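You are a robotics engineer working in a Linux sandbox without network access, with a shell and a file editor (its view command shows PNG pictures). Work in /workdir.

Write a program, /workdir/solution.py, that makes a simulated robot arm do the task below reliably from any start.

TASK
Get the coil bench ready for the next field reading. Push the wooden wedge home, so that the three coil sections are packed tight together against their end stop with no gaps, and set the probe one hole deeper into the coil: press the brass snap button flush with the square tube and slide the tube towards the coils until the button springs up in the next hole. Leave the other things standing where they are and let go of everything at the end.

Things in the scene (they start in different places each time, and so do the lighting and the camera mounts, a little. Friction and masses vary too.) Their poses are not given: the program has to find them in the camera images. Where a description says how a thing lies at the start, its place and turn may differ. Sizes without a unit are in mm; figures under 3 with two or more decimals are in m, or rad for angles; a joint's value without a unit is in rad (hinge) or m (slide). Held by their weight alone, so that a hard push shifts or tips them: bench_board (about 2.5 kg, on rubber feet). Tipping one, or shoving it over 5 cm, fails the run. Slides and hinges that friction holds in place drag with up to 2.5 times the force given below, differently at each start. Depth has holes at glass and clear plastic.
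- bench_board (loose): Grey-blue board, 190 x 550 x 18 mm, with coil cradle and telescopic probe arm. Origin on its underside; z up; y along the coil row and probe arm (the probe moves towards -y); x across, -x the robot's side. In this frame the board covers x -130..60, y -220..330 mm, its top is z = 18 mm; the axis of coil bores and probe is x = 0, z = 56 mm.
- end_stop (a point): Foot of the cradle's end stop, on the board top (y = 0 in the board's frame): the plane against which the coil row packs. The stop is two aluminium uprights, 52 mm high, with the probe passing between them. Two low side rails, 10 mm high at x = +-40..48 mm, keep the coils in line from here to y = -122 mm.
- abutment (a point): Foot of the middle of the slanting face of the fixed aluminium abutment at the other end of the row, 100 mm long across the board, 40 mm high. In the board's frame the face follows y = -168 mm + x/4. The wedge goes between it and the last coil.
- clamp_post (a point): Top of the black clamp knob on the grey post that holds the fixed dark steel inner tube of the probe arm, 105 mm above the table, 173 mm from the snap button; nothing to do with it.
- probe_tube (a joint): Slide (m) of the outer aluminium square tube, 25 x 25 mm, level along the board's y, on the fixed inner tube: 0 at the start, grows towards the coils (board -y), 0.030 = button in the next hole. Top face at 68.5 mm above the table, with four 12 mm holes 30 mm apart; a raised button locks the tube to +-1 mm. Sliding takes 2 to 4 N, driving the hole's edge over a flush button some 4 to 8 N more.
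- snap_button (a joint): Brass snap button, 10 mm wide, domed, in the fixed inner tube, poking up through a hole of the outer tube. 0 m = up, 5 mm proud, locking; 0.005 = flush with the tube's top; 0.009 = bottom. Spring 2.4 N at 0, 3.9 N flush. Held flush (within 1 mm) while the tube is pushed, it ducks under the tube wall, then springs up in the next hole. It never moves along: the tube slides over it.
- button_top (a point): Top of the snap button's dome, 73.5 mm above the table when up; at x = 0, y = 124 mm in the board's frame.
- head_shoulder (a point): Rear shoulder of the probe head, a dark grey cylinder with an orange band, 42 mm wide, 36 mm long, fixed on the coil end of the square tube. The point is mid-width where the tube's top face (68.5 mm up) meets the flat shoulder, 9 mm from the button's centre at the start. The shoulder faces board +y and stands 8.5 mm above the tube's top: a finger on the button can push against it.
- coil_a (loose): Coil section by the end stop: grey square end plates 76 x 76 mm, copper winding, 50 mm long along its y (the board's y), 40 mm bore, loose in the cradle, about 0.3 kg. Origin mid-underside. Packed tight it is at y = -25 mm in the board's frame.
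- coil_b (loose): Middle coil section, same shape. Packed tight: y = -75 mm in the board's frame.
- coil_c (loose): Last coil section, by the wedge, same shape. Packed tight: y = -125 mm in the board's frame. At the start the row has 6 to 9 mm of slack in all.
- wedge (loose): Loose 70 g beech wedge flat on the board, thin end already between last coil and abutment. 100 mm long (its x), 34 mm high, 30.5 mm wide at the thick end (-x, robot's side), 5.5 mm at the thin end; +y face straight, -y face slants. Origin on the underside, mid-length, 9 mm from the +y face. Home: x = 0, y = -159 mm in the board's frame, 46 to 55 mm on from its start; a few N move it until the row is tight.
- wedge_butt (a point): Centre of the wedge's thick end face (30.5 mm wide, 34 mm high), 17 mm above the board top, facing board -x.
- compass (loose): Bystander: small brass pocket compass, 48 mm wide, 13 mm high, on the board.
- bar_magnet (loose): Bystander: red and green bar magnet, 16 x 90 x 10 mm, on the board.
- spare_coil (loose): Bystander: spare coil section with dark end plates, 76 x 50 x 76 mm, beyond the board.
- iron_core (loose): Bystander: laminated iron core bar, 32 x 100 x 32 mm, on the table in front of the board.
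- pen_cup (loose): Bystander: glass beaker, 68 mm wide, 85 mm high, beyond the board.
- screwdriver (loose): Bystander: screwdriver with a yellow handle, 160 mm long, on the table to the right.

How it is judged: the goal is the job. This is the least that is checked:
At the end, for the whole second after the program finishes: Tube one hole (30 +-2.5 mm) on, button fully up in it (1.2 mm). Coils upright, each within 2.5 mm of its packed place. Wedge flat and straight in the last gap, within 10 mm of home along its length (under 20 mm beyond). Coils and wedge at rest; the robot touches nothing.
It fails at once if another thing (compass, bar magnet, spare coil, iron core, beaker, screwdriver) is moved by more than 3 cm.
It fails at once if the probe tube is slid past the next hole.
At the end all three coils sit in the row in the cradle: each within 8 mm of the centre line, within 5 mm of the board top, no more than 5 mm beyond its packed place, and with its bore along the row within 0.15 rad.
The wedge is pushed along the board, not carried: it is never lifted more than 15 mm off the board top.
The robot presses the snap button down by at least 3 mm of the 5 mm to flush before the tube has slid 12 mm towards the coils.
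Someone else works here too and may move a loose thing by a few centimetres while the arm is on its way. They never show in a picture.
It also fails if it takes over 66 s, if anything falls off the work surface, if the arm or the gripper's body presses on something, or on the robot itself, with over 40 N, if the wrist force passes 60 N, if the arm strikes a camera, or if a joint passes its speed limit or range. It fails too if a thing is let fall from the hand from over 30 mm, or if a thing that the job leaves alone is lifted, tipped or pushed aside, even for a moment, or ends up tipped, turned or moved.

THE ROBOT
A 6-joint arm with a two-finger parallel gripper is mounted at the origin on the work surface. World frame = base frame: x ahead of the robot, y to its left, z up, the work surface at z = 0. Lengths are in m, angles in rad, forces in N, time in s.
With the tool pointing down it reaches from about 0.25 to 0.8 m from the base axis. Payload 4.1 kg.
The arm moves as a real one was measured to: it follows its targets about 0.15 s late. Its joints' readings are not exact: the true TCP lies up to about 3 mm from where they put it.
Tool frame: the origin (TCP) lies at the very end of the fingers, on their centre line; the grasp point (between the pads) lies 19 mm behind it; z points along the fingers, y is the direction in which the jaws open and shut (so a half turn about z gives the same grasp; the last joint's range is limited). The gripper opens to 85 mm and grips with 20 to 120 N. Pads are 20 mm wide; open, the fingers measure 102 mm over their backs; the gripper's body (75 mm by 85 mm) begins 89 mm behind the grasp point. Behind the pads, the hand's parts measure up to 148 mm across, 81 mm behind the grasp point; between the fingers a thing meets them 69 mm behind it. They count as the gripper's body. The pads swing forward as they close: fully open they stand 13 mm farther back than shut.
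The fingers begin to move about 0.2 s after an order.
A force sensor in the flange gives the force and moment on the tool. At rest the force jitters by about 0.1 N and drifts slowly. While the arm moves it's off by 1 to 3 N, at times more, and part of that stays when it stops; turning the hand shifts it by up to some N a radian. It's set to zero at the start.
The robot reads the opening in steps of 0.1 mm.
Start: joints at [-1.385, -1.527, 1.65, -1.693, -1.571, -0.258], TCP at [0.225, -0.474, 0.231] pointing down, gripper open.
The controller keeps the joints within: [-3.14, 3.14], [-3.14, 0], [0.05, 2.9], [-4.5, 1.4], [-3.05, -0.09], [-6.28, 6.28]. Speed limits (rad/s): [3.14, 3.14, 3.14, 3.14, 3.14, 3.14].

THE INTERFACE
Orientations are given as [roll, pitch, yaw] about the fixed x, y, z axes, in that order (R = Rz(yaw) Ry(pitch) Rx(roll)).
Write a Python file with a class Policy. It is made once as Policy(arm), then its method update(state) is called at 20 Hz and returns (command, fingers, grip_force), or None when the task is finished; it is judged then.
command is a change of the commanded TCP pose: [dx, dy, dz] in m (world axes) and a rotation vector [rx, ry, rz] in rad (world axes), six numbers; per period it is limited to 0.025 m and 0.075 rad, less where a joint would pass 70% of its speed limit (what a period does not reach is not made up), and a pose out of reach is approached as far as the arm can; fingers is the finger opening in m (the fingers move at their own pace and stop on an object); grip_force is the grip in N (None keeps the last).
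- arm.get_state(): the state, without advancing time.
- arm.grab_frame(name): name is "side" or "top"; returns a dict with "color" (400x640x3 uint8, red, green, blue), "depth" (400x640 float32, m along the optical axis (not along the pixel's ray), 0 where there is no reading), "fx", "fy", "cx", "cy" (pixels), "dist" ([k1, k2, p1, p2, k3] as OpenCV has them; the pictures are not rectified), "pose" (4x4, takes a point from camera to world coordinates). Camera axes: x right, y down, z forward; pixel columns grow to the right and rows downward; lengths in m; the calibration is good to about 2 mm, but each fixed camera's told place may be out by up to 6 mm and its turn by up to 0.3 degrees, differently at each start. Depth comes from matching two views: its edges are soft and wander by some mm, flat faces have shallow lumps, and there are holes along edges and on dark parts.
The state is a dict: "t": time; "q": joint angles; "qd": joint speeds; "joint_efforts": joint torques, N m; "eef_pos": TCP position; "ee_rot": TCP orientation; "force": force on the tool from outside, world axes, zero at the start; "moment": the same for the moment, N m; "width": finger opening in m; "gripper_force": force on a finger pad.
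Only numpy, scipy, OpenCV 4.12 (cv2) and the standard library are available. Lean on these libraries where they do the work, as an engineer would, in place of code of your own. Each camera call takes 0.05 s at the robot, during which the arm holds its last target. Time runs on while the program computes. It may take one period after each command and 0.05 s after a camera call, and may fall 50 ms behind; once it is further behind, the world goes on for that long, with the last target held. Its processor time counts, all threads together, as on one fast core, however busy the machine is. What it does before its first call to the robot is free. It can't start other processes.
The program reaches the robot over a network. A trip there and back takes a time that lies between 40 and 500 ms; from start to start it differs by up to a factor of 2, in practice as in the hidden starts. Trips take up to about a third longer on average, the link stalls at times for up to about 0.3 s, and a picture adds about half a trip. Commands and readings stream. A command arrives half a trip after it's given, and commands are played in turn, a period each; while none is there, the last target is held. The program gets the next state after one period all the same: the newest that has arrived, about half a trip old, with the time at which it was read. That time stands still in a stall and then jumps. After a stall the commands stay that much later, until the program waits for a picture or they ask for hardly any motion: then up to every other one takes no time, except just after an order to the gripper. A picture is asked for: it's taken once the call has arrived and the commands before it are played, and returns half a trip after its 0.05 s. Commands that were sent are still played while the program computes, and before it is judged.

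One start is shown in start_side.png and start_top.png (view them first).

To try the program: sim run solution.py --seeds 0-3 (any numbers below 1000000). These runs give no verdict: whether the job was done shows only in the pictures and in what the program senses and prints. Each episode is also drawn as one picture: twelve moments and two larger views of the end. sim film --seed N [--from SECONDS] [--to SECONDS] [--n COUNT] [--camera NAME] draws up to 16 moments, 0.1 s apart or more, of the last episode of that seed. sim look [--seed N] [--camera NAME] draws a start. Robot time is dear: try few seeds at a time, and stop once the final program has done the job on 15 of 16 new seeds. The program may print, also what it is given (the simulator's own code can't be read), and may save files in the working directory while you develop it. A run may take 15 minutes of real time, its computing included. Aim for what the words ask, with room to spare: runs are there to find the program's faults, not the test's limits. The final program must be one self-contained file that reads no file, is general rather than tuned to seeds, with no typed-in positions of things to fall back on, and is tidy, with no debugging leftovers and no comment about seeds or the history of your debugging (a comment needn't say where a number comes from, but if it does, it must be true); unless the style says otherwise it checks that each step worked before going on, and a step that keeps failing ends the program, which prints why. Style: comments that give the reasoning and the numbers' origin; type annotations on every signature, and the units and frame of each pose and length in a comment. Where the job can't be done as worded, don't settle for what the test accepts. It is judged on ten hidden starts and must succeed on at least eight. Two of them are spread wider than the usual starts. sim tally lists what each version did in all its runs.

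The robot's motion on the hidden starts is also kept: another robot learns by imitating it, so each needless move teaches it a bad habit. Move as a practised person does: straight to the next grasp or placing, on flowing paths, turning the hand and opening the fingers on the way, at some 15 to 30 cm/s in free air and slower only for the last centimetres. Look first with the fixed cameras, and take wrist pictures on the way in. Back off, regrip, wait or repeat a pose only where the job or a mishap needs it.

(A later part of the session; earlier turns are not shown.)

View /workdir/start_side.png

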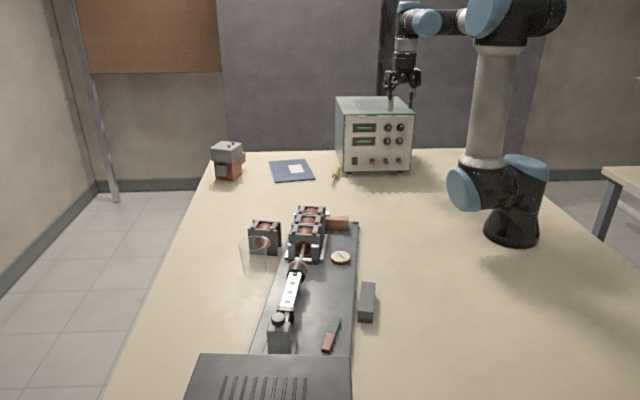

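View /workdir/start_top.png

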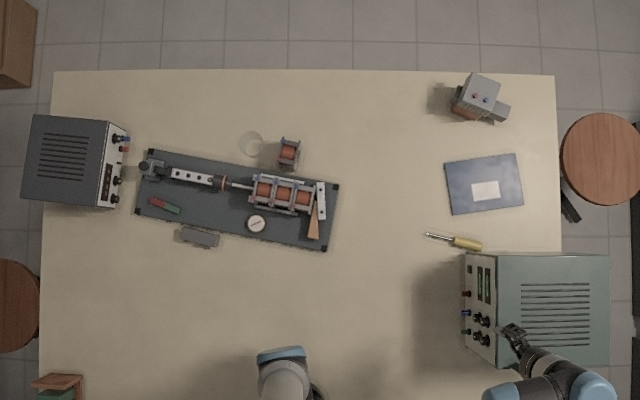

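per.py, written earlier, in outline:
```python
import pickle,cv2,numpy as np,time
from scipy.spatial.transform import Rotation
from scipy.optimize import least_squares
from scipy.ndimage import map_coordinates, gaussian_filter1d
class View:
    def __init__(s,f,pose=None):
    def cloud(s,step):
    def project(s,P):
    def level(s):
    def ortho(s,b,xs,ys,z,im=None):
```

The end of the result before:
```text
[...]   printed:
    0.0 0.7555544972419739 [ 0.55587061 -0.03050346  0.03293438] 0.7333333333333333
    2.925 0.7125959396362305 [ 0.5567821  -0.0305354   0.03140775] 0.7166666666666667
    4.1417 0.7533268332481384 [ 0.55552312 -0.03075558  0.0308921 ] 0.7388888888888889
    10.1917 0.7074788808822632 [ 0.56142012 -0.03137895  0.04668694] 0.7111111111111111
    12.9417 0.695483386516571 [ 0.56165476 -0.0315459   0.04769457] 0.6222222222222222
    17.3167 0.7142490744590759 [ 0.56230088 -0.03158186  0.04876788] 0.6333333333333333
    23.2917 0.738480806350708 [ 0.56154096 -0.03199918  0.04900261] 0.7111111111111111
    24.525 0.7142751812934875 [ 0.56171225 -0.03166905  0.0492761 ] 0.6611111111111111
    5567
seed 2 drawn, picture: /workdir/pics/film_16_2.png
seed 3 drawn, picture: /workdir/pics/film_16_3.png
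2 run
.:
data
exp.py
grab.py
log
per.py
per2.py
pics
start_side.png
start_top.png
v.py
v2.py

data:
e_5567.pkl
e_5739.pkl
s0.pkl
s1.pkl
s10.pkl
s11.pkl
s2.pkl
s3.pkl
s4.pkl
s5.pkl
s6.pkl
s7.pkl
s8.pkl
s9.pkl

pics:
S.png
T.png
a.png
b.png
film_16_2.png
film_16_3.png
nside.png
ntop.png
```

```bash
cd /workdir; cat > an.py <<'E'
from per import *
import sys
O=[]
for n in sys.argv[1:]:
    log,fr,b=pickle.load(open(n,'rb'))
    Rb=Rotation.from_euler('z',b[2]).as_matrix();tb=lambda p:((p-[b[0],b[1],0])@Rb*1000).round(1)
    for i,(tag,p,st) in enumerate(log):
        if tag and i%3==0:print(tag,round(st['t'],2),*tb(p),'|',*tb(st['eef_pos']),'|',*(st['force']@Rb).round(1),round(st['width']*1000,1))
    for c in(0,1):
        row=[]
        for k in(1,2,3,4,5,7):
            v=View(fr[k][c]);u=v.project(fr[k][2]['eef_pos']);im=cv2.resize(cv2.getRectSubPix(v.color,(80,80),tuple(u)),None,fx=4,fy=4,interpolation=cv2.INTER_CUBIC);cv2.circle(im,(160,160),2,(0,255,0),-1);row.append(im)
        O.append(np.hstack(row))
cv2.imwrite('pics/a.png',np.vstack(O)[...,::-1])
E
python3 an.py data/e_5739.pkl data/e_5567.pkl
```

View /workdir/pics/a.png

View /workdir/pics/film_16_2.png

```text
wedge 4.4 -123.5 -163.0 36.0 | -128.0 -163.0 36.0 | -0.5 1.4 1.0 0.0
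wedge 4.54 -119.0 -163.0 36.0 | -126.6 -163.0 36.0 | -1.1 1.0 1.1 0.0
wedge 4.7 -114.5 -163.0 36.0 | -122.5 -163.0 36.0 | -1.0 0.9 1.0 0.0
wedge 4.85 -110.0 -163.0 36.0 | -118.1 -163.0 36.0 | -0.8 1.6 0.3 0.0
wedge 5.0 -105.5 -163.0 36.0 | -113.6 -163.0 36.0 | -1.3 1.5 -0.3 0.0
wedge 5.14 -101.0 -163.0 36.0 | -109.3 -163.0 36.0 | -1.2 1.0 0.8 0.0
wedge 5.3 -96.5 -163.0 36.0 | -104.6 -163.0 36.0 | -1.8 1.7 0.3 0.0
wedge 5.45 -92.0 -163.0 36.0 | -100.1 -163.0 36.0 | -1.6 1.3 0.6 0.0
wedge 5.6 -87.5 -163.0 36.0 | -95.7 -163.0 36.0 | -1.8 2.0 0.6 0.0
wedge 5.75 -83.0 -163.0 36.0 | -91.3 -163.0 36.0 | -1.5 1.1 0.6 0.0
wedge 5.9 -78.5 -163.0 36.0 | -86.9 -162.9 35.9 | -3.0 2.1 0.8 -0.0
wedge 6.05 -74.0 -163.0 36.0 | -82.5 -162.9 35.9 | -3.5 2.2 0.9 -0.0
wedge 6.2 -74.0 -163.0 36.0 | -78.0 -162.9 35.8 | -2.3 2.3 0.4 -0.0
wedge 6.35 -74.0 -163.0 36.0 | -74.9 -162.9 35.8 | -4.3 2.8 1.3 -0.0
wedge 6.5 -73.6 -163.0 36.0 | -74.3 -162.8 35.7 | -4.6 2.3 0.8 -0.0
wedge 6.65 -72.4 -163.0 36.0 | -74.2 -162.8 35.7 | -5.1 2.6 1.1 -0.0
wedge 6.8 -71.2 -163.0 36.0 | -73.6 -162.8 35.7 | -3.9 2.8 0.4 -0.0
wedge 6.94 -70.0 -163.0 36.0 | -72.5 -162.8 35.7 | -4.1 3.0 0.7 -0.0
wedge 7.1 -68.8 -163.0 36.0 | -71.3 -162.8 35.7 | -4.5 2.7 0.7 -0.0
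wedge 7.24 -67.6 -163.0 36.0 | -70.1 -162.8 35.7 | -4.5 2.5 0.8 -0.0
wedge 7.4 -66.4 -163.0 36.0 | -68.9 -162.8 35.7 | -4.6 2.9 0.7 -0.0
wedge 7.55 -65.2 -163.0 36.0 | -67.7 -162.8 35.7 | -4.3 2.7 0.7 -0.0
wedge 7.69 -64.0 -163.0 36.0 | -66.5 -162.8 35.7 | -4.6 2.6 0.6 -0.0
wedge 7.85 -62.8 -163.0 36.0 | -65.3 -162.8 35.7 | -5.4 3.1 0.7 -0.0
wedge 7.99 -61.6 -163.0 36.0 | -64.2 -162.8 35.7 | -5.3 3.1 0.7 -0.0
wedge 8.15 -60.4 -163.0 36.0 | -63.0 -162.7 35.6 | -5.4 3.4 1.0 -0.0
wedge 8.29 -59.2 -163.0 36.0 | -61.8 -162.7 35.6 | -5.8 3.7 0.7 -0.0
wedge 8.44 -58.0 -163.0 36.0 | -60.6 -162.7 35.6 | -5.1 3.1 0.6 -0.0
wedge 8.59 -56.8 -163.0 36.0 | -59.7 -162.8 35.4 | -11.5 3.3 3.2 -0.0
wedge 8.74 -55.6 -163.0 36.0 | -58.5 -162.9 35.4 | -11.6 2.9 3.2 -0.0
wedge 8.9 -54.4 -163.0 36.0 | -57.3 -163.0 35.5 | -11.5 2.5 3.3 -0.0
wedge 9.05 -53.2 -163.0 36.0 | -56.1 -163.0 35.5 | -11.6 1.8 3.4 -0.0
wedge 9.2 -52.0 -163.0 36.0 | -54.9 -163.0 35.5 | -12.0 1.7 3.1 -0.0
wedge 9.35 -50.8 -163.0 36.0 | -53.7 -163.1 35.5 | -11.7 1.7 3.4 -0.0
wedge 9.5 -49.6 -163.0 36.0 | -52.5 -163.1 35.5 | -11.8 1.3 3.2 -0.0
wedge 9.62 -49.2 -163.0 36.0 | -51.5 -163.1 35.5 | -12.1 1.2 3.3 -0.0
wedge 9.8 -49.2 -163.0 36.0 | -50.2 -163.1 35.5 | -11.7 1.1 3.4 -0.0
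wedge 9.95 -49.2 -163.0 36.0 | -49.9 -163.1 35.5 | -12.1 1.5 3.2 -0.0
down 13.16 0.0 129.0 89.1 | 0.0 129.0 90.0 | -0.7 1.1 0.4 0.0
down 13.32 0.0 129.0 88.2 | 0.0 129.0 89.7 | -0.2 1.3 0.6 0.0
down 13.46 0.0 129.0 87.3 | 0.0 129.0 89.0 | -0.4 0.8 0.6 0.0
down 13.61 0.0 129.0 86.4 | -0.0 129.0 88.1 | -0.4 1.0 0.3 0.0
down 13.77 0.0 129.0 85.5 | 0.0 129.0 87.1 | 0.0 1.5 -0.1 0.0
down 13.92 0.0 129.0 84.6 | 0.0 129.0 86.2 | 0.2 1.5 0.3 0.0
down 14.07 0.0 129.0 83.7 | 0.0 129.0 85.3 | 0.1 1.3 0.3 0.0
down 14.21 0.0 129.0 82.8 | 0.0 129.0 84.5 | -0.1 1.3 0.3 0.0
down 14.37 0.0 129.0 81.9 | 0.0 129.0 83.6 | -0.0 1.5 0.2 0.0
down 14.52 0.0 129.0 81.0 | 0.0 129.0 82.7 | -0.1 1.4 0.1 0.0
down 14.66 0.0 129.0 80.1 | -0.0 129.0 81.8 | 0.1 2.0 0.6 0.0
down 14.82 0.0 129.0 79.2 | -0.0 129.0 80.9 | -0.4 1.3 0.2 0.0
down 14.97 0.0 129.0 78.3 | -0.0 129.0 80.0 | -0.4 1.4 0.5 0.0
down 15.12 0.0 129.0 77.4 | -0.0 129.0 79.1 | -0.8 1.6 0.5 0.0
down 15.27 0.0 129.0 76.5 | 0.0 129.0 78.2 | -0.4 1.3 0.4 0.0
down 15.42 0.0 129.0 75.6 | -0.0 129.0 77.3 | -0.0 1.5 0.5 0.0
down 15.56 0.0 129.0 74.7 | 0.0 129.0 76.4 | -0.7 1.5 0.7 0.0
down 15.72 0.0 129.0 73.8 | -0.0 129.0 75.5 | -0.1 1.2 0.7 0.0
down 15.87 0.0 129.0 72.9 | 0.0 129.0 74.6 | -1.2 1.9 2.9 -0.0
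down 16.01 0.0 129.0 72.0 | 0.1 129.0 73.9 | -1.1 1.3 3.2 -0.0
down 16.17 0.0 129.0 71.1 | 0.1 129.0 73.0 | -1.2 1.3 3.3 -0.0
down 16.31 0.0 129.0 70.2 | 0.1 129.0 72.1 | -1.1 1.4 3.8 -0.0
down 16.46 0.0 129.0 69.3 | 0.1 129.0 71.3 | -1.4 1.5 3.4 -0.0
down 16.62 0.0 129.0 68.4 | 0.1 129.0 70.3 | -1.7 1.4 3.7 -0.0
down 16.77 0.0 129.0 68.1 | 0.2 129.0 69.7 | -5.3 1.1 12.9 -0.0
down 16.79 0.0 129.0 68.1 | 0.2 129.0 69.7 | -6.2 0.9 14.6 0.0
down 17.07 0.0 129.0 68.1 | 0.3 129.0 69.5 | -10.7 0.8 22.3 0.0
slide 17.54 0.0 127.8 68.1 | 0.3 129.0 69.5 | -10.7 0.5 22.7 0.0
slide 17.7 0.0 126.6 68.1 | 0.3 128.8 69.5 | -10.3 3.1 22.1 0.0
slide 17.84 0.0 125.4 68.1 | 0.3 128.4 69.5 | -9.8 7.9 22.2 -0.0
slide 18.0 0.0 124.2 68.1 | 0.3 127.6 69.5 | -8.8 9.5 21.5 0.0
slide 18.15 0.0 123.0 68.1 | 0.3 126.4 69.5 | -8.7 10.0 21.1 0.0
slide 18.3 0.0 121.8 68.1 | 0.3 125.4 69.5 | -8.4 12.2 21.4 0.0
slide 18.45 0.0 120.6 68.1 | 0.4 124.2 69.5 | -8.0 11.6 21.0 0.0
slide 18.6 0.0 119.4 68.1 | 0.4 122.7 69.5 | -8.1 9.5 20.4 0.0
slide 18.75 -0.0 118.2 68.1 | 0.4 121.4 69.5 | -7.9 8.4 20.6 0.0
slide 18.9 -0.0 117.0 68.1 | 0.4 120.1 69.5 | -7.8 8.5 20.5 0.0
slide 18.97 -0.0 115.8 68.1 | 0.4 119.6 69.5 | -7.7 9.0 20.4 0.0
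slide 19.2 -0.0 114.6 68.1 | 0.5 118.1 69.5 | -7.8 7.9 20.4 0.0
slide 19.35 -0.0 113.4 68.1 | 0.5 117.6 69.5 | -7.4 8.0 20.3 0.0
slide 19.5 -0.0 112.2 68.1 | 0.5 116.6 69.6 | -6.9 8.4 19.9 0.0
slide 19.65 -0.0 111.0 68.1 | 0.5 115.3 69.5 | -6.9 8.4 19.9 0.0
slide 19.8 -0.0 109.8 68.1 | 0.5 114.2 69.6 | -6.8 8.5 20.1 0.0
slide 19.95 -0.0 108.6 68.1 | 0.5 113.0 69.5 | -6.1 8.6 19.4 0.0
slide 20.1 -0.0 107.4 68.1 | 0.6 111.8 69.6 | -6.4 8.2 19.2 0.0
slide 20.25 -0.0 106.2 68.1 | 0.6 110.5 69.5 | -5.9 8.4 19.5 0.0
slide 20.39 -0.0 105.0 68.1 | 0.6 109.4 69.6 | -6.0 8.5 19.0 0.0
slide 20.55 -0.0 103.8 68.1 | 0.6 108.1 69.5 | -5.5 8.2 19.0 0.0
slide 20.7 -0.0 102.6 68.1 | 0.6 106.9 69.5 | -5.3 8.6 19.0 0.0
slide 20.85 -0.0 101.4 68.1 | 0.7 105.7 69.6 | -5.2 8.0 18.9 0.0
slide 21.0 -0.0 100.2 68.1 | 0.7 104.4 69.6 | -4.9 7.6 19.0 0.0
slide 21.15 -0.0 99.0 68.1 | 0.7 103.1 69.6 | -5.0 6.2 18.6 0.0
slide 21.3 -0.0 97.8 68.1 | 0.7 101.6 69.6 | -4.9 3.8 18.2 0.0
slide 21.45 -0.0 96.6 68.1 | 0.7 100.2 69.5 | -4.6 4.0 18.2 0.0
slide 21.6 -0.0 95.4 68.1 | 0.7 99.5 69.5 | -4.2 6.9 18.1 -0.0
slide 21.75 -0.0 94.2 68.1 | 0.8 98.3 69.5 | -3.9 6.9 17.9 -0.0
slide 21.89 -0.0 93.0 68.1 | 0.8 97.3 69.5 | -3.0 8.6 18.1 0.0
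slide 22.05 -0.0 91.8 68.1 | 0.8 96.7 69.5 | -2.4 13.4 17.4 0.0
slide 22.2 -0.0 90.6 68.1 | 0.8 95.8 69.5 | -1.8 15.4 16.9 0.0
slide 22.34 -0.0 89.4 68.1 | 0.9 94.7 69.5 | -0.5 15.1 16.3 0.0
slide 22.5 -0.0 88.2 68.1 | 0.9 93.3 69.5 | -0.8 14.1 15.7 0.0
slide 22.65 -0.0 87.0 68.1 | 0.9 92.2 69.5 | -0.5 15.4 15.7 0.0
slide 22.8 -0.0 87.0 68.1 | 0.9 90.9 69.5 | -0.4 14.3 15.8 -0.0
slide 22.95 -0.0 87.0 68.1 | 0.9 90.0 69.5 | 0.3 18.6 15.6 -0.0
wedge 4.54 -125.0 -163.0 36.0 | -128.0 -163.0 36.0 | -1.9 0.3 0.0 0.0
wedge 4.69 -120.5 -163.0 36.0 | -127.4 -163.0 36.0 | -1.9 0.3 0.0 0.0
wedge 4.84 -116.0 -163.0 36.0 | -124.0 -163.0 36.0 | -1.9 0.7 -0.7 0.0
wedge 4.99 -111.5 -163.0 36.0 | -119.8 -163.0 36.0 | -2.5 0.2 -0.9 0.0
wedge 5.14 -107.0 -163.0 36.0 | -115.3 -163.0 36.0 | -1.8 0.1 -0.5 0.0
wedge 5.28 -102.5 -163.0 36.0 | -111.1 -163.0 36.0 | -2.1 0.2 -1.2 0.0
wedge 5.44 -98.0 -163.0 36.0 | -106.4 -163.0 36.0 | -2.4 0.1 -0.0 -0.0
wedge 5.59 -93.5 -163.0 36.0 | -101.9 -163.0 36.0 | -2.4 0.3 -0.5 -0.0
wedge 5.74 -89.0 -163.0 36.0 | -97.4 -163.0 36.0 | -2.7 0.8 0.2 -0.0
wedge 5.89 -84.5 -163.0 36.0 | -92.9 -163.0 35.9 | -3.0 1.2 -0.8 0.0
wedge 6.04 -80.0 -163.0 36.0 | -88.5 -162.9 35.8 | -4.6 1.2 -0.1 -0.0
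wedge 6.19 -75.5 -163.0 36.0 | -84.1 -162.8 35.8 | -4.3 1.6 -0.2 -0.0
wedge 6.34 -74.0 -163.0 36.0 | -79.6 -162.8 35.8 | -4.7 1.6 -0.8 -0.0
wedge 6.49 -74.0 -163.0 36.0 | -75.8 -162.7 35.6 | -8.7 3.2 1.3 -0.0
wedge 6.63 -74.0 -163.0 36.0 | -74.7 -162.7 35.5 | -8.4 3.9 1.2 -0.0
wedge 6.78 -72.8 -163.0 36.0 | -74.5 -162.6 35.5 | -8.7 3.5 1.3 -0.0
wedge 6.93 -71.6 -163.0 36.0 | -74.1 -162.6 35.5 | -8.6 3.7 0.9 -0.0
wedge 7.09 -70.4 -163.0 36.0 | -73.0 -162.6 35.5 | -8.2 3.3 0.5 -0.0
wedge 7.24 -69.2 -163.0 36.0 | -71.9 -162.6 35.5 | -7.1 2.8 -0.5 -0.0
wedge 7.32 -68.0 -163.0 36.0 | -71.3 -162.6 35.5 | -8.2 3.4 -0.5 -0.0
wedge 7.53 -66.8 -163.0 36.0 | -69.8 -162.6 35.4 | -7.9 3.2 -0.6 -0.0
wedge 7.69 -65.6 -163.0 36.0 | -68.8 -162.6 35.5 | -7.9 3.1 -0.7 -0.0
wedge 7.84 -64.4 -163.0 36.0 | -67.7 -162.6 35.5 | -7.8 3.1 -0.7 -0.0
wedge 7.99 -63.2 -163.0 36.0 | -66.5 -162.6 35.5 | -7.8 3.2 -0.6 -0.0
wedge 8.13 -62.0 -163.0 36.0 | -65.4 -162.6 35.4 | -10.6 3.9 0.9 -0.0
wedge 8.29 -60.8 -163.0 36.0 | -64.2 -162.5 35.3 | -12.4 5.0 1.7 -0.0
wedge 8.43 -59.6 -163.0 36.0 | -63.1 -162.4 35.2 | -12.0 4.9 1.3 -0.0
wedge 8.59 -58.4 -163.0 36.0 | -61.9 -162.4 35.2 | -11.2 5.0 0.2 -0.0
wedge 8.74 -57.2 -163.0 36.0 | -60.7 -162.4 35.2 | -11.0 5.3 -0.3 -0.0
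wedge 8.89 -56.0 -163.0 36.0 | -59.5 -162.4 35.2 | -11.3 5.3 -0.2 -0.0
wedge 9.04 -54.8 -163.0 36.0 | -58.4 -162.4 35.1 | -15.6 6.1 2.0 -0.0
wedge 9.19 -53.6 -163.0 36.0 | -57.3 -162.5 35.1 | -16.5 4.7 2.6 -0.0
wedge 9.34 -52.4 -163.0 36.0 | -56.2 -162.7 35.1 | -17.0 3.7 2.2 -0.0
wedge 9.49 -51.2 -163.0 36.0 | -55.0 -162.8 35.1 | -16.7 2.8 2.1 -0.0
wedge 9.64 -50.0 -163.0 36.0 | -53.8 -162.9 35.1 | -16.8 2.6 1.9 -0.0
wedge 9.79 -49.2 -163.0 36.0 | -52.6 -162.9 35.1 | -16.7 1.9 1.9 -0.0
wedge 9.94 -49.2 -163.0 36.0 | -51.4 -163.0 35.1 | -16.5 1.3 2.2 -0.0
wedge 10.08 -49.2 -163.0 36.0 | -50.5 -163.0 35.1 | -16.6 1.2 1.4 -0.0
down 13.32 -0.0 129.0 89.4 | -0.0 129.0 90.0 | -1.5 0.1 -0.1 0.0
down 13.47 -0.0 129.0 88.5 | 0.0 129.0 89.9 | -1.4 0.1 -0.1 0.0
down 13.62 -0.0 129.0 87.6 | -0.0 129.0 89.2 | -1.6 0.0 -0.3 0.0
down 13.77 -0.0 129.0 86.7 | -0.0 129.0 88.3 | -2.0 -0.2 0.1 0.0
down 13.92 -0.0 129.0 85.8 | -0.0 129.0 87.5 | -1.5 0.3 0.0 0.0
down 14.07 -0.0 129.0 84.9 | -0.0 129.0 86.6 | -1.9 0.5 0.1 0.0
down 14.22 -0.0 129.0 84.0 | -0.0 129.0 85.7 | -1.8 0.6 0.1 0.0
down 14.37 -0.0 129.0 83.1 | -0.0 129.0 84.8 | -1.3 0.2 0.0 0.0
down 14.52 -0.0 129.0 82.2 | -0.0 129.0 83.9 | -1.7 0.1 0.0 0.0
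down 14.67 -0.0 129.0 81.3 | -0.0 129.0 83.0 | -1.7 0.4 -0.2 0.0
down 14.82 -0.0 129.0 80.4 | -0.0 129.0 82.0 | -2.0 0.1 -0.1 0.0
down 14.96 -0.0 129.0 79.5 | -0.0 129.0 81.2 | -1.7 0.5 -0.2 0.0
down 15.12 -0.0 129.0 78.6 | -0.0 129.0 80.3 | -1.5 -0.1 -0.0 0.0
down 15.27 -0.0 129.0 77.7 | -0.0 129.0 79.4 | -1.7 -0.0 0.2 0.0
down 15.42 -0.0 129.0 76.8 | -0.0 129.0 78.5 | -1.3 0.2 0.1 0.0
down 15.57 -0.0 129.0 75.9 | -0.0 129.0 77.6 | -1.4 -0.1 0.0 0.0
down 15.72 -0.0 129.0 75.0 | -0.0 129.0 76.7 | -1.0 -0.1 -0.0 0.0
down 15.87 -0.0 129.0 74.1 | -0.0 129.0 75.8 | -1.2 0.1 -0.0 0.0
down 16.02 -0.0 129.0 73.2 | -0.0 129.0 74.9 | -1.5 -0.2 0.2 0.0
down 16.17 -0.0 129.0 72.3 | 0.1 129.0 74.1 | -2.1 0.1 2.4 -0.0
down 16.32 -0.0 129.0 71.4 | 0.1 129.0 73.2 | -2.3 0.2 2.9 -0.0
down 16.47 -0.0 129.0 70.5 | 0.1 129.0 72.4 | -2.5 0.2 3.1 -0.0
down 16.62 -0.0 129.0 69.6 | 0.1 129.0 71.5 | -2.6 0.3 3.2 -0.0
down 16.77 -0.0 129.0 68.7 | 0.1 129.0 70.6 | -2.8 0.2 3.4 -0.0
down 16.91 -0.0 129.0 68.1 | 0.1 129.0 69.8 | -3.7 0.6 7.3 -0.0
down 17.07 -0.0 129.0 68.1 | 0.3 129.0 69.5 | -10.7 0.8 20.1 0.0
down 17.21 -0.0 129.0 68.1 | 0.3 129.0 69.4 | -12.0 0.5 23.1 0.0
slide 17.68 0.0 128.2 68.1 | 0.3 129.0 69.4 | -12.5 0.7 23.8 0.0
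slide 17.84 0.0 127.0 68.1 | 0.3 128.9 69.4 | -12.3 2.0 23.6 0.0
slide 17.98 0.0 125.8 68.1 | 0.3 128.5 69.4 | -12.0 5.4 23.5 -0.0
slide 18.14 0.0 124.6 68.1 | 0.3 127.7 69.4 | -11.2 7.4 23.1 -0.0
slide 18.29 0.0 123.4 68.1 | 0.3 126.5 69.4 | -10.7 7.9 23.2 -0.0
slide 18.43 0.0 122.2 68.1 | 0.3 125.5 69.4 | -10.5 8.9 23.0 0.0
slide 18.59 0.0 121.0 68.1 | 0.3 124.4 69.4 | -10.3 8.9 22.6 0.0
slide 18.74 0.0 119.8 68.1 | 0.4 122.8 69.4 | -10.5 6.6 22.1 0.0
slide 18.89 0.0 118.6 68.1 | 0.4 121.4 69.4 | -10.2 5.6 22.1 0.0
slide 19.04 0.0 117.4 68.1 | 0.4 120.2 69.4 | -10.2 5.6 22.0 0.0
slide 19.19 0.0 116.2 68.1 | 0.4 119.0 69.4 | -10.2 5.4 21.7 0.0
slide 19.34 0.0 115.0 68.1 | 0.5 117.8 69.4 | -9.8 5.4 22.1 0.0
slide 19.49 0.0 113.8 68.1 | 0.5 116.6 69.4 | -9.7 5.1 21.7 0.0
slide 19.64 0.0 112.6 68.1 | 0.5 115.4 69.4 | -9.4 5.4 21.8 0.0
slide 19.79 0.0 111.4 68.1 | 0.5 114.2 69.4 | -8.9 5.1 21.6 0.0
slide 19.93 0.0 110.2 68.1 | 0.5 113.1 69.4 | -9.2 6.0 21.6 0.0
slide 20.09 0.0 109.0 68.1 | 0.5 111.8 69.4 | -9.0 5.8 21.2 0.0
slide 20.23 0.0 107.8 68.1 | 0.5 110.6 69.4 | -8.9 5.7 21.1 0.0
slide 20.39 0.0 106.6 68.1 | 0.6 109.4 69.5 | -8.8 5.4 20.7 0.0
slide 20.54 0.0 105.4 68.1 | 0.6 108.2 69.4 | -7.9 5.7 20.7 0.0
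slide 20.69 0.0 104.2 68.1 | 0.6 107.0 69.5 | -8.1 5.6 20.4 0.0
slide 20.83 0.0 103.0 68.1 | 0.6 105.8 69.5 | -7.9 5.4 20.2 0.0
slide 20.99 0.0 101.8 68.1 | 0.6 104.4 69.5 | -7.7 4.8 20.2 0.0
slide 21.14 0.0 100.6 68.1 | 0.6 103.1 69.4 | -7.3 3.7 20.1 0.0
slide 21.29 0.0 99.4 68.1 | 0.7 101.6 69.5 | -7.4 -0.7 19.5 0.0
slide 21.44 0.0 98.2 68.1 | 0.7 100.3 69.4 | -6.8 1.5 19.3 0.0
slide 21.59 0.0 97.0 68.1 | 0.7 99.5 69.4 | -6.8 3.9 19.2 -0.0
slide 21.74 0.0 95.8 68.1 | 0.7 98.3 69.4 | -6.1 4.0 19.3 -0.0
slide 21.89 0.0 94.6 68.1 | 0.7 97.3 69.4 | -5.9 6.5 19.5 -0.0
slide 22.03 0.0 93.4 68.1 | 0.7 96.8 69.4 | -6.0 11.4 19.7 0.0
slide 22.18 0.0 92.2 68.1 | 0.7 96.2 69.4 | -5.8 16.3 20.3 0.0
slide 22.33 0.0 91.0 68.1 | 0.7 95.6 69.4 | -4.7 18.3 19.4 0.0
slide 22.49 0.0 89.8 68.1 | 0.9 94.1 69.4 | -3.2 17.9 18.2 0.0
slide 22.64 0.0 88.6 68.1 | 0.9 92.8 69.4 | -1.9 16.5 17.4 0.0
slide 22.79 0.0 87.4 68.1 | 1.0 91.6 69.4 | -1.6 17.2 17.3 0.0
slide 22.93 0.0 87.0 68.1 | 1.0 90.7 69.4 | -1.2 18.4 17.2 0.0
slide 23.09 0.0 87.0 68.1 | 1.0 89.4 69.4 | -1.1 17.3 16.8 0.0
slide 23.24 0.0 87.0 68.1 | 1.0 89.1 69.4 | -1.2 18.3 16.8 0.0
```

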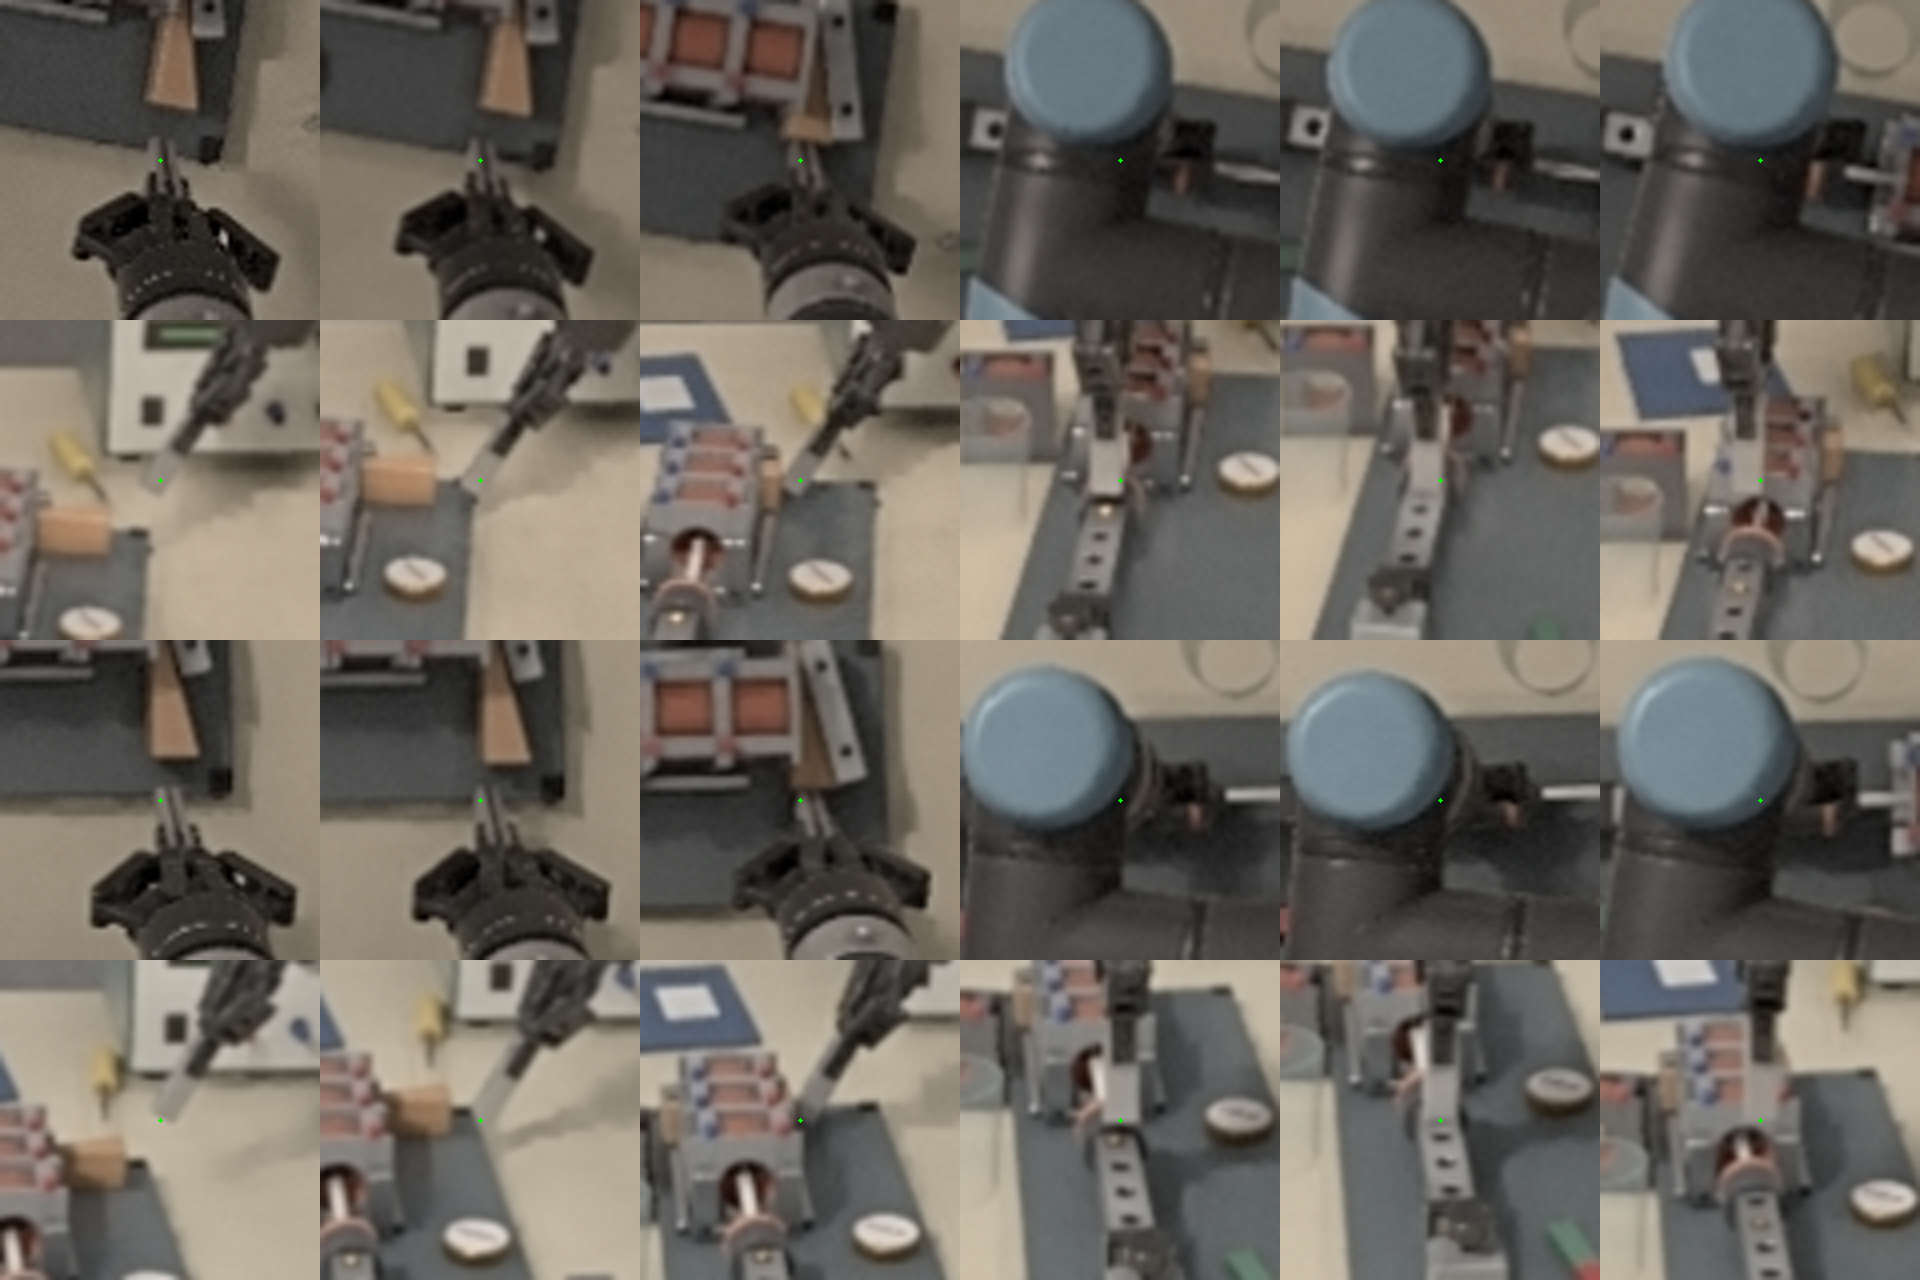

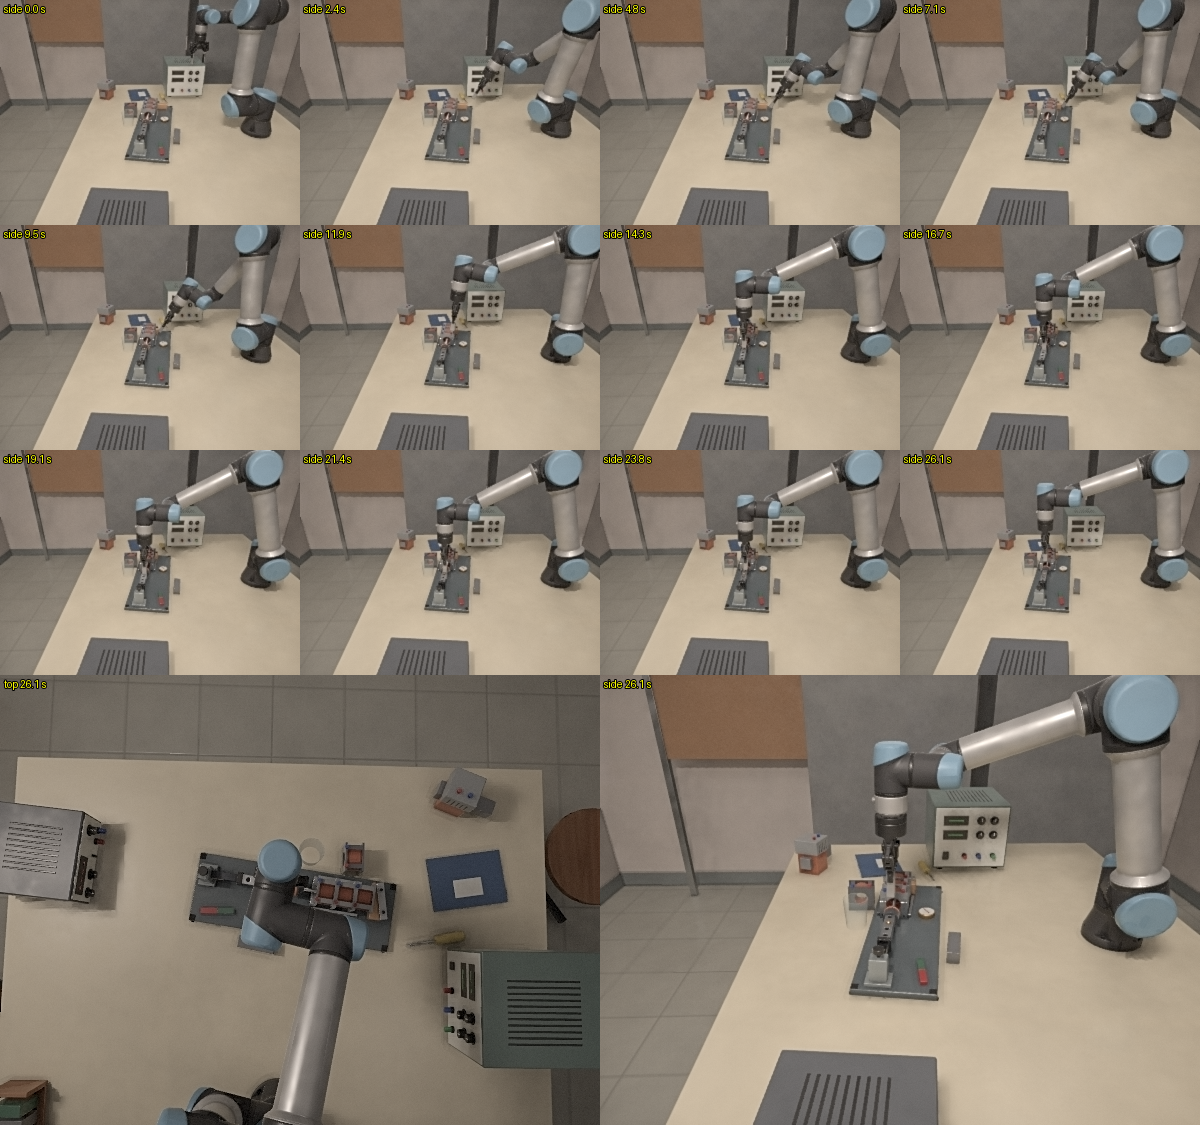

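```bash
cd /workdir; cat > fk.py <<'E'
from per import *
d=[.1625,0,0,.1333,.0997,.0996];a=[0,-.425,-.3922,0,0,0];al=[np.pi/2,0,0,np.pi/2,-np.pi/2,0]
def fk(q):
    T=np.diag([-1.,-1,1,1]);o=[]
    for i in range(6):
        c,s,ca,sa=np.cos(q[i]),np.sin(q[i]),np.cos(al[i]),np.sin(al[i])
        T=T@np.array([[c,-s*ca,s*sa,a[i]*c],[s,c*ca,-c*sa,a[i]*s],[0,sa,ca,d[i]],[0,0,0,1]]);o.append(T)
    return o
if __name__=='__main__':
  log,fr,b=pickle.load(open('data/e_5739.pkl','rb'))
  for f in fr[:4]:
    st=f[2];T=fk(st['q'])[-1];print(st['q'].round(2),(st['eef_pos']-T[:3,3])@T[:3,:3])
  L=((st['eef_pos']-T[:3,3])@T[:3,:3])[2]
  v=View(fr[5][0]);v.level();P=v.cloud(1);B=P[(P[:,1]<-.35)&(P[:,2]>.2)&(P[:,2]<.3)&(P[:,1]>-.8)];print(np.percentile(B,[.3,50,99.7],axis=0).round(3))
  B=P[(P[:,1]<-.35)&(P[:,2]>.05)&(P[:,2]<.2)&(P[:,1]>-.8)&(P[:,0]<.45)];print(np.percentile(B,[.3,50,99.7],axis=0).round(3))
  for tilt in(.5,.4):
   for bb in[(.55,-.13,-.2),(.55,-.13,.2),(.66,-.13,.2),(.52,-.18,.3),(.68,-.18,.3),(.52,-.18,-.3),(.68,-.18,-.3),(.5,.15,-.3),(.5,.15,.3),(.48,0,-.3)]:
    p=tow(bb,np.array([-.125,-.168,.031]));R=Rotation.from_euler('xyz',[np.pi,-tilt,bb[2]])
    def r(q):
        T=fk(q)[-1];return np.r_[T[:3,3]+L*T[:3,2]-p,(Rotation.from_matrix(T[:3,:3])*R.inv()).as_rotvec()]
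    z=least_squares(r,fr[2][2]['q']);q=z.x;o=fk(q);print(tilt,bb,q.round(2),[o[i][:3,3].round(2).tolist() for i in(2,3,4)],round(z.cost,5))
E
python3 fk.py
```

```text
[-1.39 -1.53  1.65 -1.69 -1.57 -0.26] [-0.00065092 -0.00027675  0.20840158]
[-1.05 -1.73  2.47 -2.64 -1.19 -0.82] [-0.00033566 -0.00090331  0.20858477]
[-1.04 -1.6   2.53 -2.83 -1.19 -0.82] [-0.00031972 -0.00092878  0.20856884]
[-0.88 -1.41  2.34 -2.89 -1.25 -0.66] [-0.00042184 -0.00087973  0.20852375]
[[ 0.175 -0.747  0.202]
 [ 0.305 -0.58   0.237]
 [ 0.43  -0.454  0.244]]
[[ 0.121 -0.77   0.051]
 [ 0.304 -0.455  0.135]
 [ 0.434 -0.442  0.2  ]]
0.5 (0.55, -0.13, -0.2) [-1.16 -1.59  2.53 -2.81 -1.17 -2.47] [[0.09, -0.21, 0.27], [0.21, -0.15, 0.27], [0.25, -0.24, 0.3]] 0.0
0.5 (0.55, -0.13, 0.2) [-1.12 -1.36  2.19 -2.54 -1.09 -2.86] [[0.15, -0.32, 0.29], [0.27, -0.26, 0.29], [0.32, -0.35, 0.3]] 0.0
0.5 (0.66, -0.13, 0.2) [-0.93 -1.18  1.97 -2.59 -1.12 -2.65] [[0.26, -0.35, 0.28], [0.37, -0.27, 0.28], [0.43, -0.35, 0.3]] 0.0
0.5 (0.52, -0.18, 0.3) [-1.2  -1.28  2.04 -2.38 -1.07 -3.06] [[0.15, -0.38, 0.3], [0.27, -0.33, 0.3], [0.31, -0.42, 0.3]] 0.0
0.5 (0.68, -0.18, 0.3) [-0.94 -1.05  1.73 -2.42 -1.1  -2.77] [[0.3, -0.42, 0.28], [0.41, -0.34, 0.28], [0.47, -0.42, 0.3]] 0.0
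0.5 (0.52, -0.18, -0.3) [-1.3  -1.63  2.56 -2.78 -1.15 -2.51] [[0.06, -0.2, 0.27], [0.18, -0.17, 0.27], [0.21, -0.26, 0.3]] 0.0
0.5 (0.68, -0.18, -0.3) [-0.91 -1.32  2.25 -2.92 -1.29 -2.12] [[0.21, -0.27, 0.26], [0.31, -0.19, 0.26], [0.37, -0.26, 0.3]] 0.0
0.5 (0.5, 0.15, -0.3) [-0.37 -2.1   2.88 -2.85 -1.54 -1.63] [[0.06, -0.02, 0.25], [0.11, 0.1, 0.25], [0.19, 0.07, 0.3]] 0.0
0.5 (0.5, 0.15, 0.3) [-0.76 -1.73  2.63 -2.73 -1.14 -2.57] [[0.13, -0.12, 0.28], [0.22, -0.02, 0.28], [0.29, -0.09, 0.3]] 0.0
0.5 (0.48, 0, -0.3) [-1.23 -2.39  2.87 -2.37 -1.18 -2.44] [[0.01, -0.04, 0.27], [0.14, 0.01, 0.27], [0.17, -0.08, 0.3]] 0.0
0.4 (0.55, -0.13, -0.2) [-1.1  -1.58  2.45 -2.69 -1.26 -2.43] [[0.11, -0.22, 0.29], [0.23, -0.16, 0.29], [0.28, -0.25, 0.31]] 0.0
0.4 (0.55, -0.13, 0.2) [-1.06 -1.36  2.14 -2.48 -1.19 -2.81] [[0.18, -0.32, 0.3], [0.3, -0.26, 0.3], [0.34, -0.34, 0.31]] 0.0
0.4 (0.66, -0.13, 0.2) [-0.88 -1.18  1.91 -2.49 -1.22 -2.62] [[0.29, -0.35, 0.3], [0.39, -0.27, 0.3], [0.45, -0.34, 0.31]] 0.0
0.4 (0.52, -0.18, 0.3) [-1.14 -1.28  2.   -2.35 -1.17 -3.  ] [[0.17, -0.38, 0.31], [0.29, -0.32, 0.31], [0.34, -0.41, 0.31]] 0.0
0.4 (0.68, -0.18, 0.3) [-0.9  -1.04  1.67 -2.35 -1.2  -2.75] [[0.33, -0.42, 0.3], [0.43, -0.34, 0.3], [0.5, -0.41, 0.31]] 0.0
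0.4 (0.52, -0.18, -0.3) [-1.23 -1.62  2.48 -2.68 -1.25 -2.46] [[0.08, -0.22, 0.29], [0.2, -0.18, 0.29], [0.24, -0.27, 0.31]] 0.0
0.4 (0.68, -0.18, -0.3) [-0.88 -1.32  2.17 -2.75 -1.36 -2.11] [[0.23, -0.28, 0.28], [0.34, -0.2, 0.28], [0.4, -0.27, 0.31]] 0.0
0.4 (0.5, 0.15, -0.3) [-0.36 -2.08  2.8  -2.69 -1.55 -1.62] [[0.08, -0.03, 0.28], [0.13, 0.09, 0.28], [0.22, 0.06, 0.31]] 0.0
0.4 (0.5, 0.15, 0.3) [-0.68 -1.72  2.55 -2.64 -1.24 -2.51] [[0.16, -0.13, 0.29], [0.24, -0.02, 0.29], [0.32, -0.08, 0.31]] 0.0
0.4 (0.48, 0, -0.3) [-1.09 -2.21  2.8  -2.45 -1.29 -2.32] [[0.03, -0.07, 0.29], [0.15, -0.0, 0.29], [0.2, -0.09, 0.31]] 0.0
```

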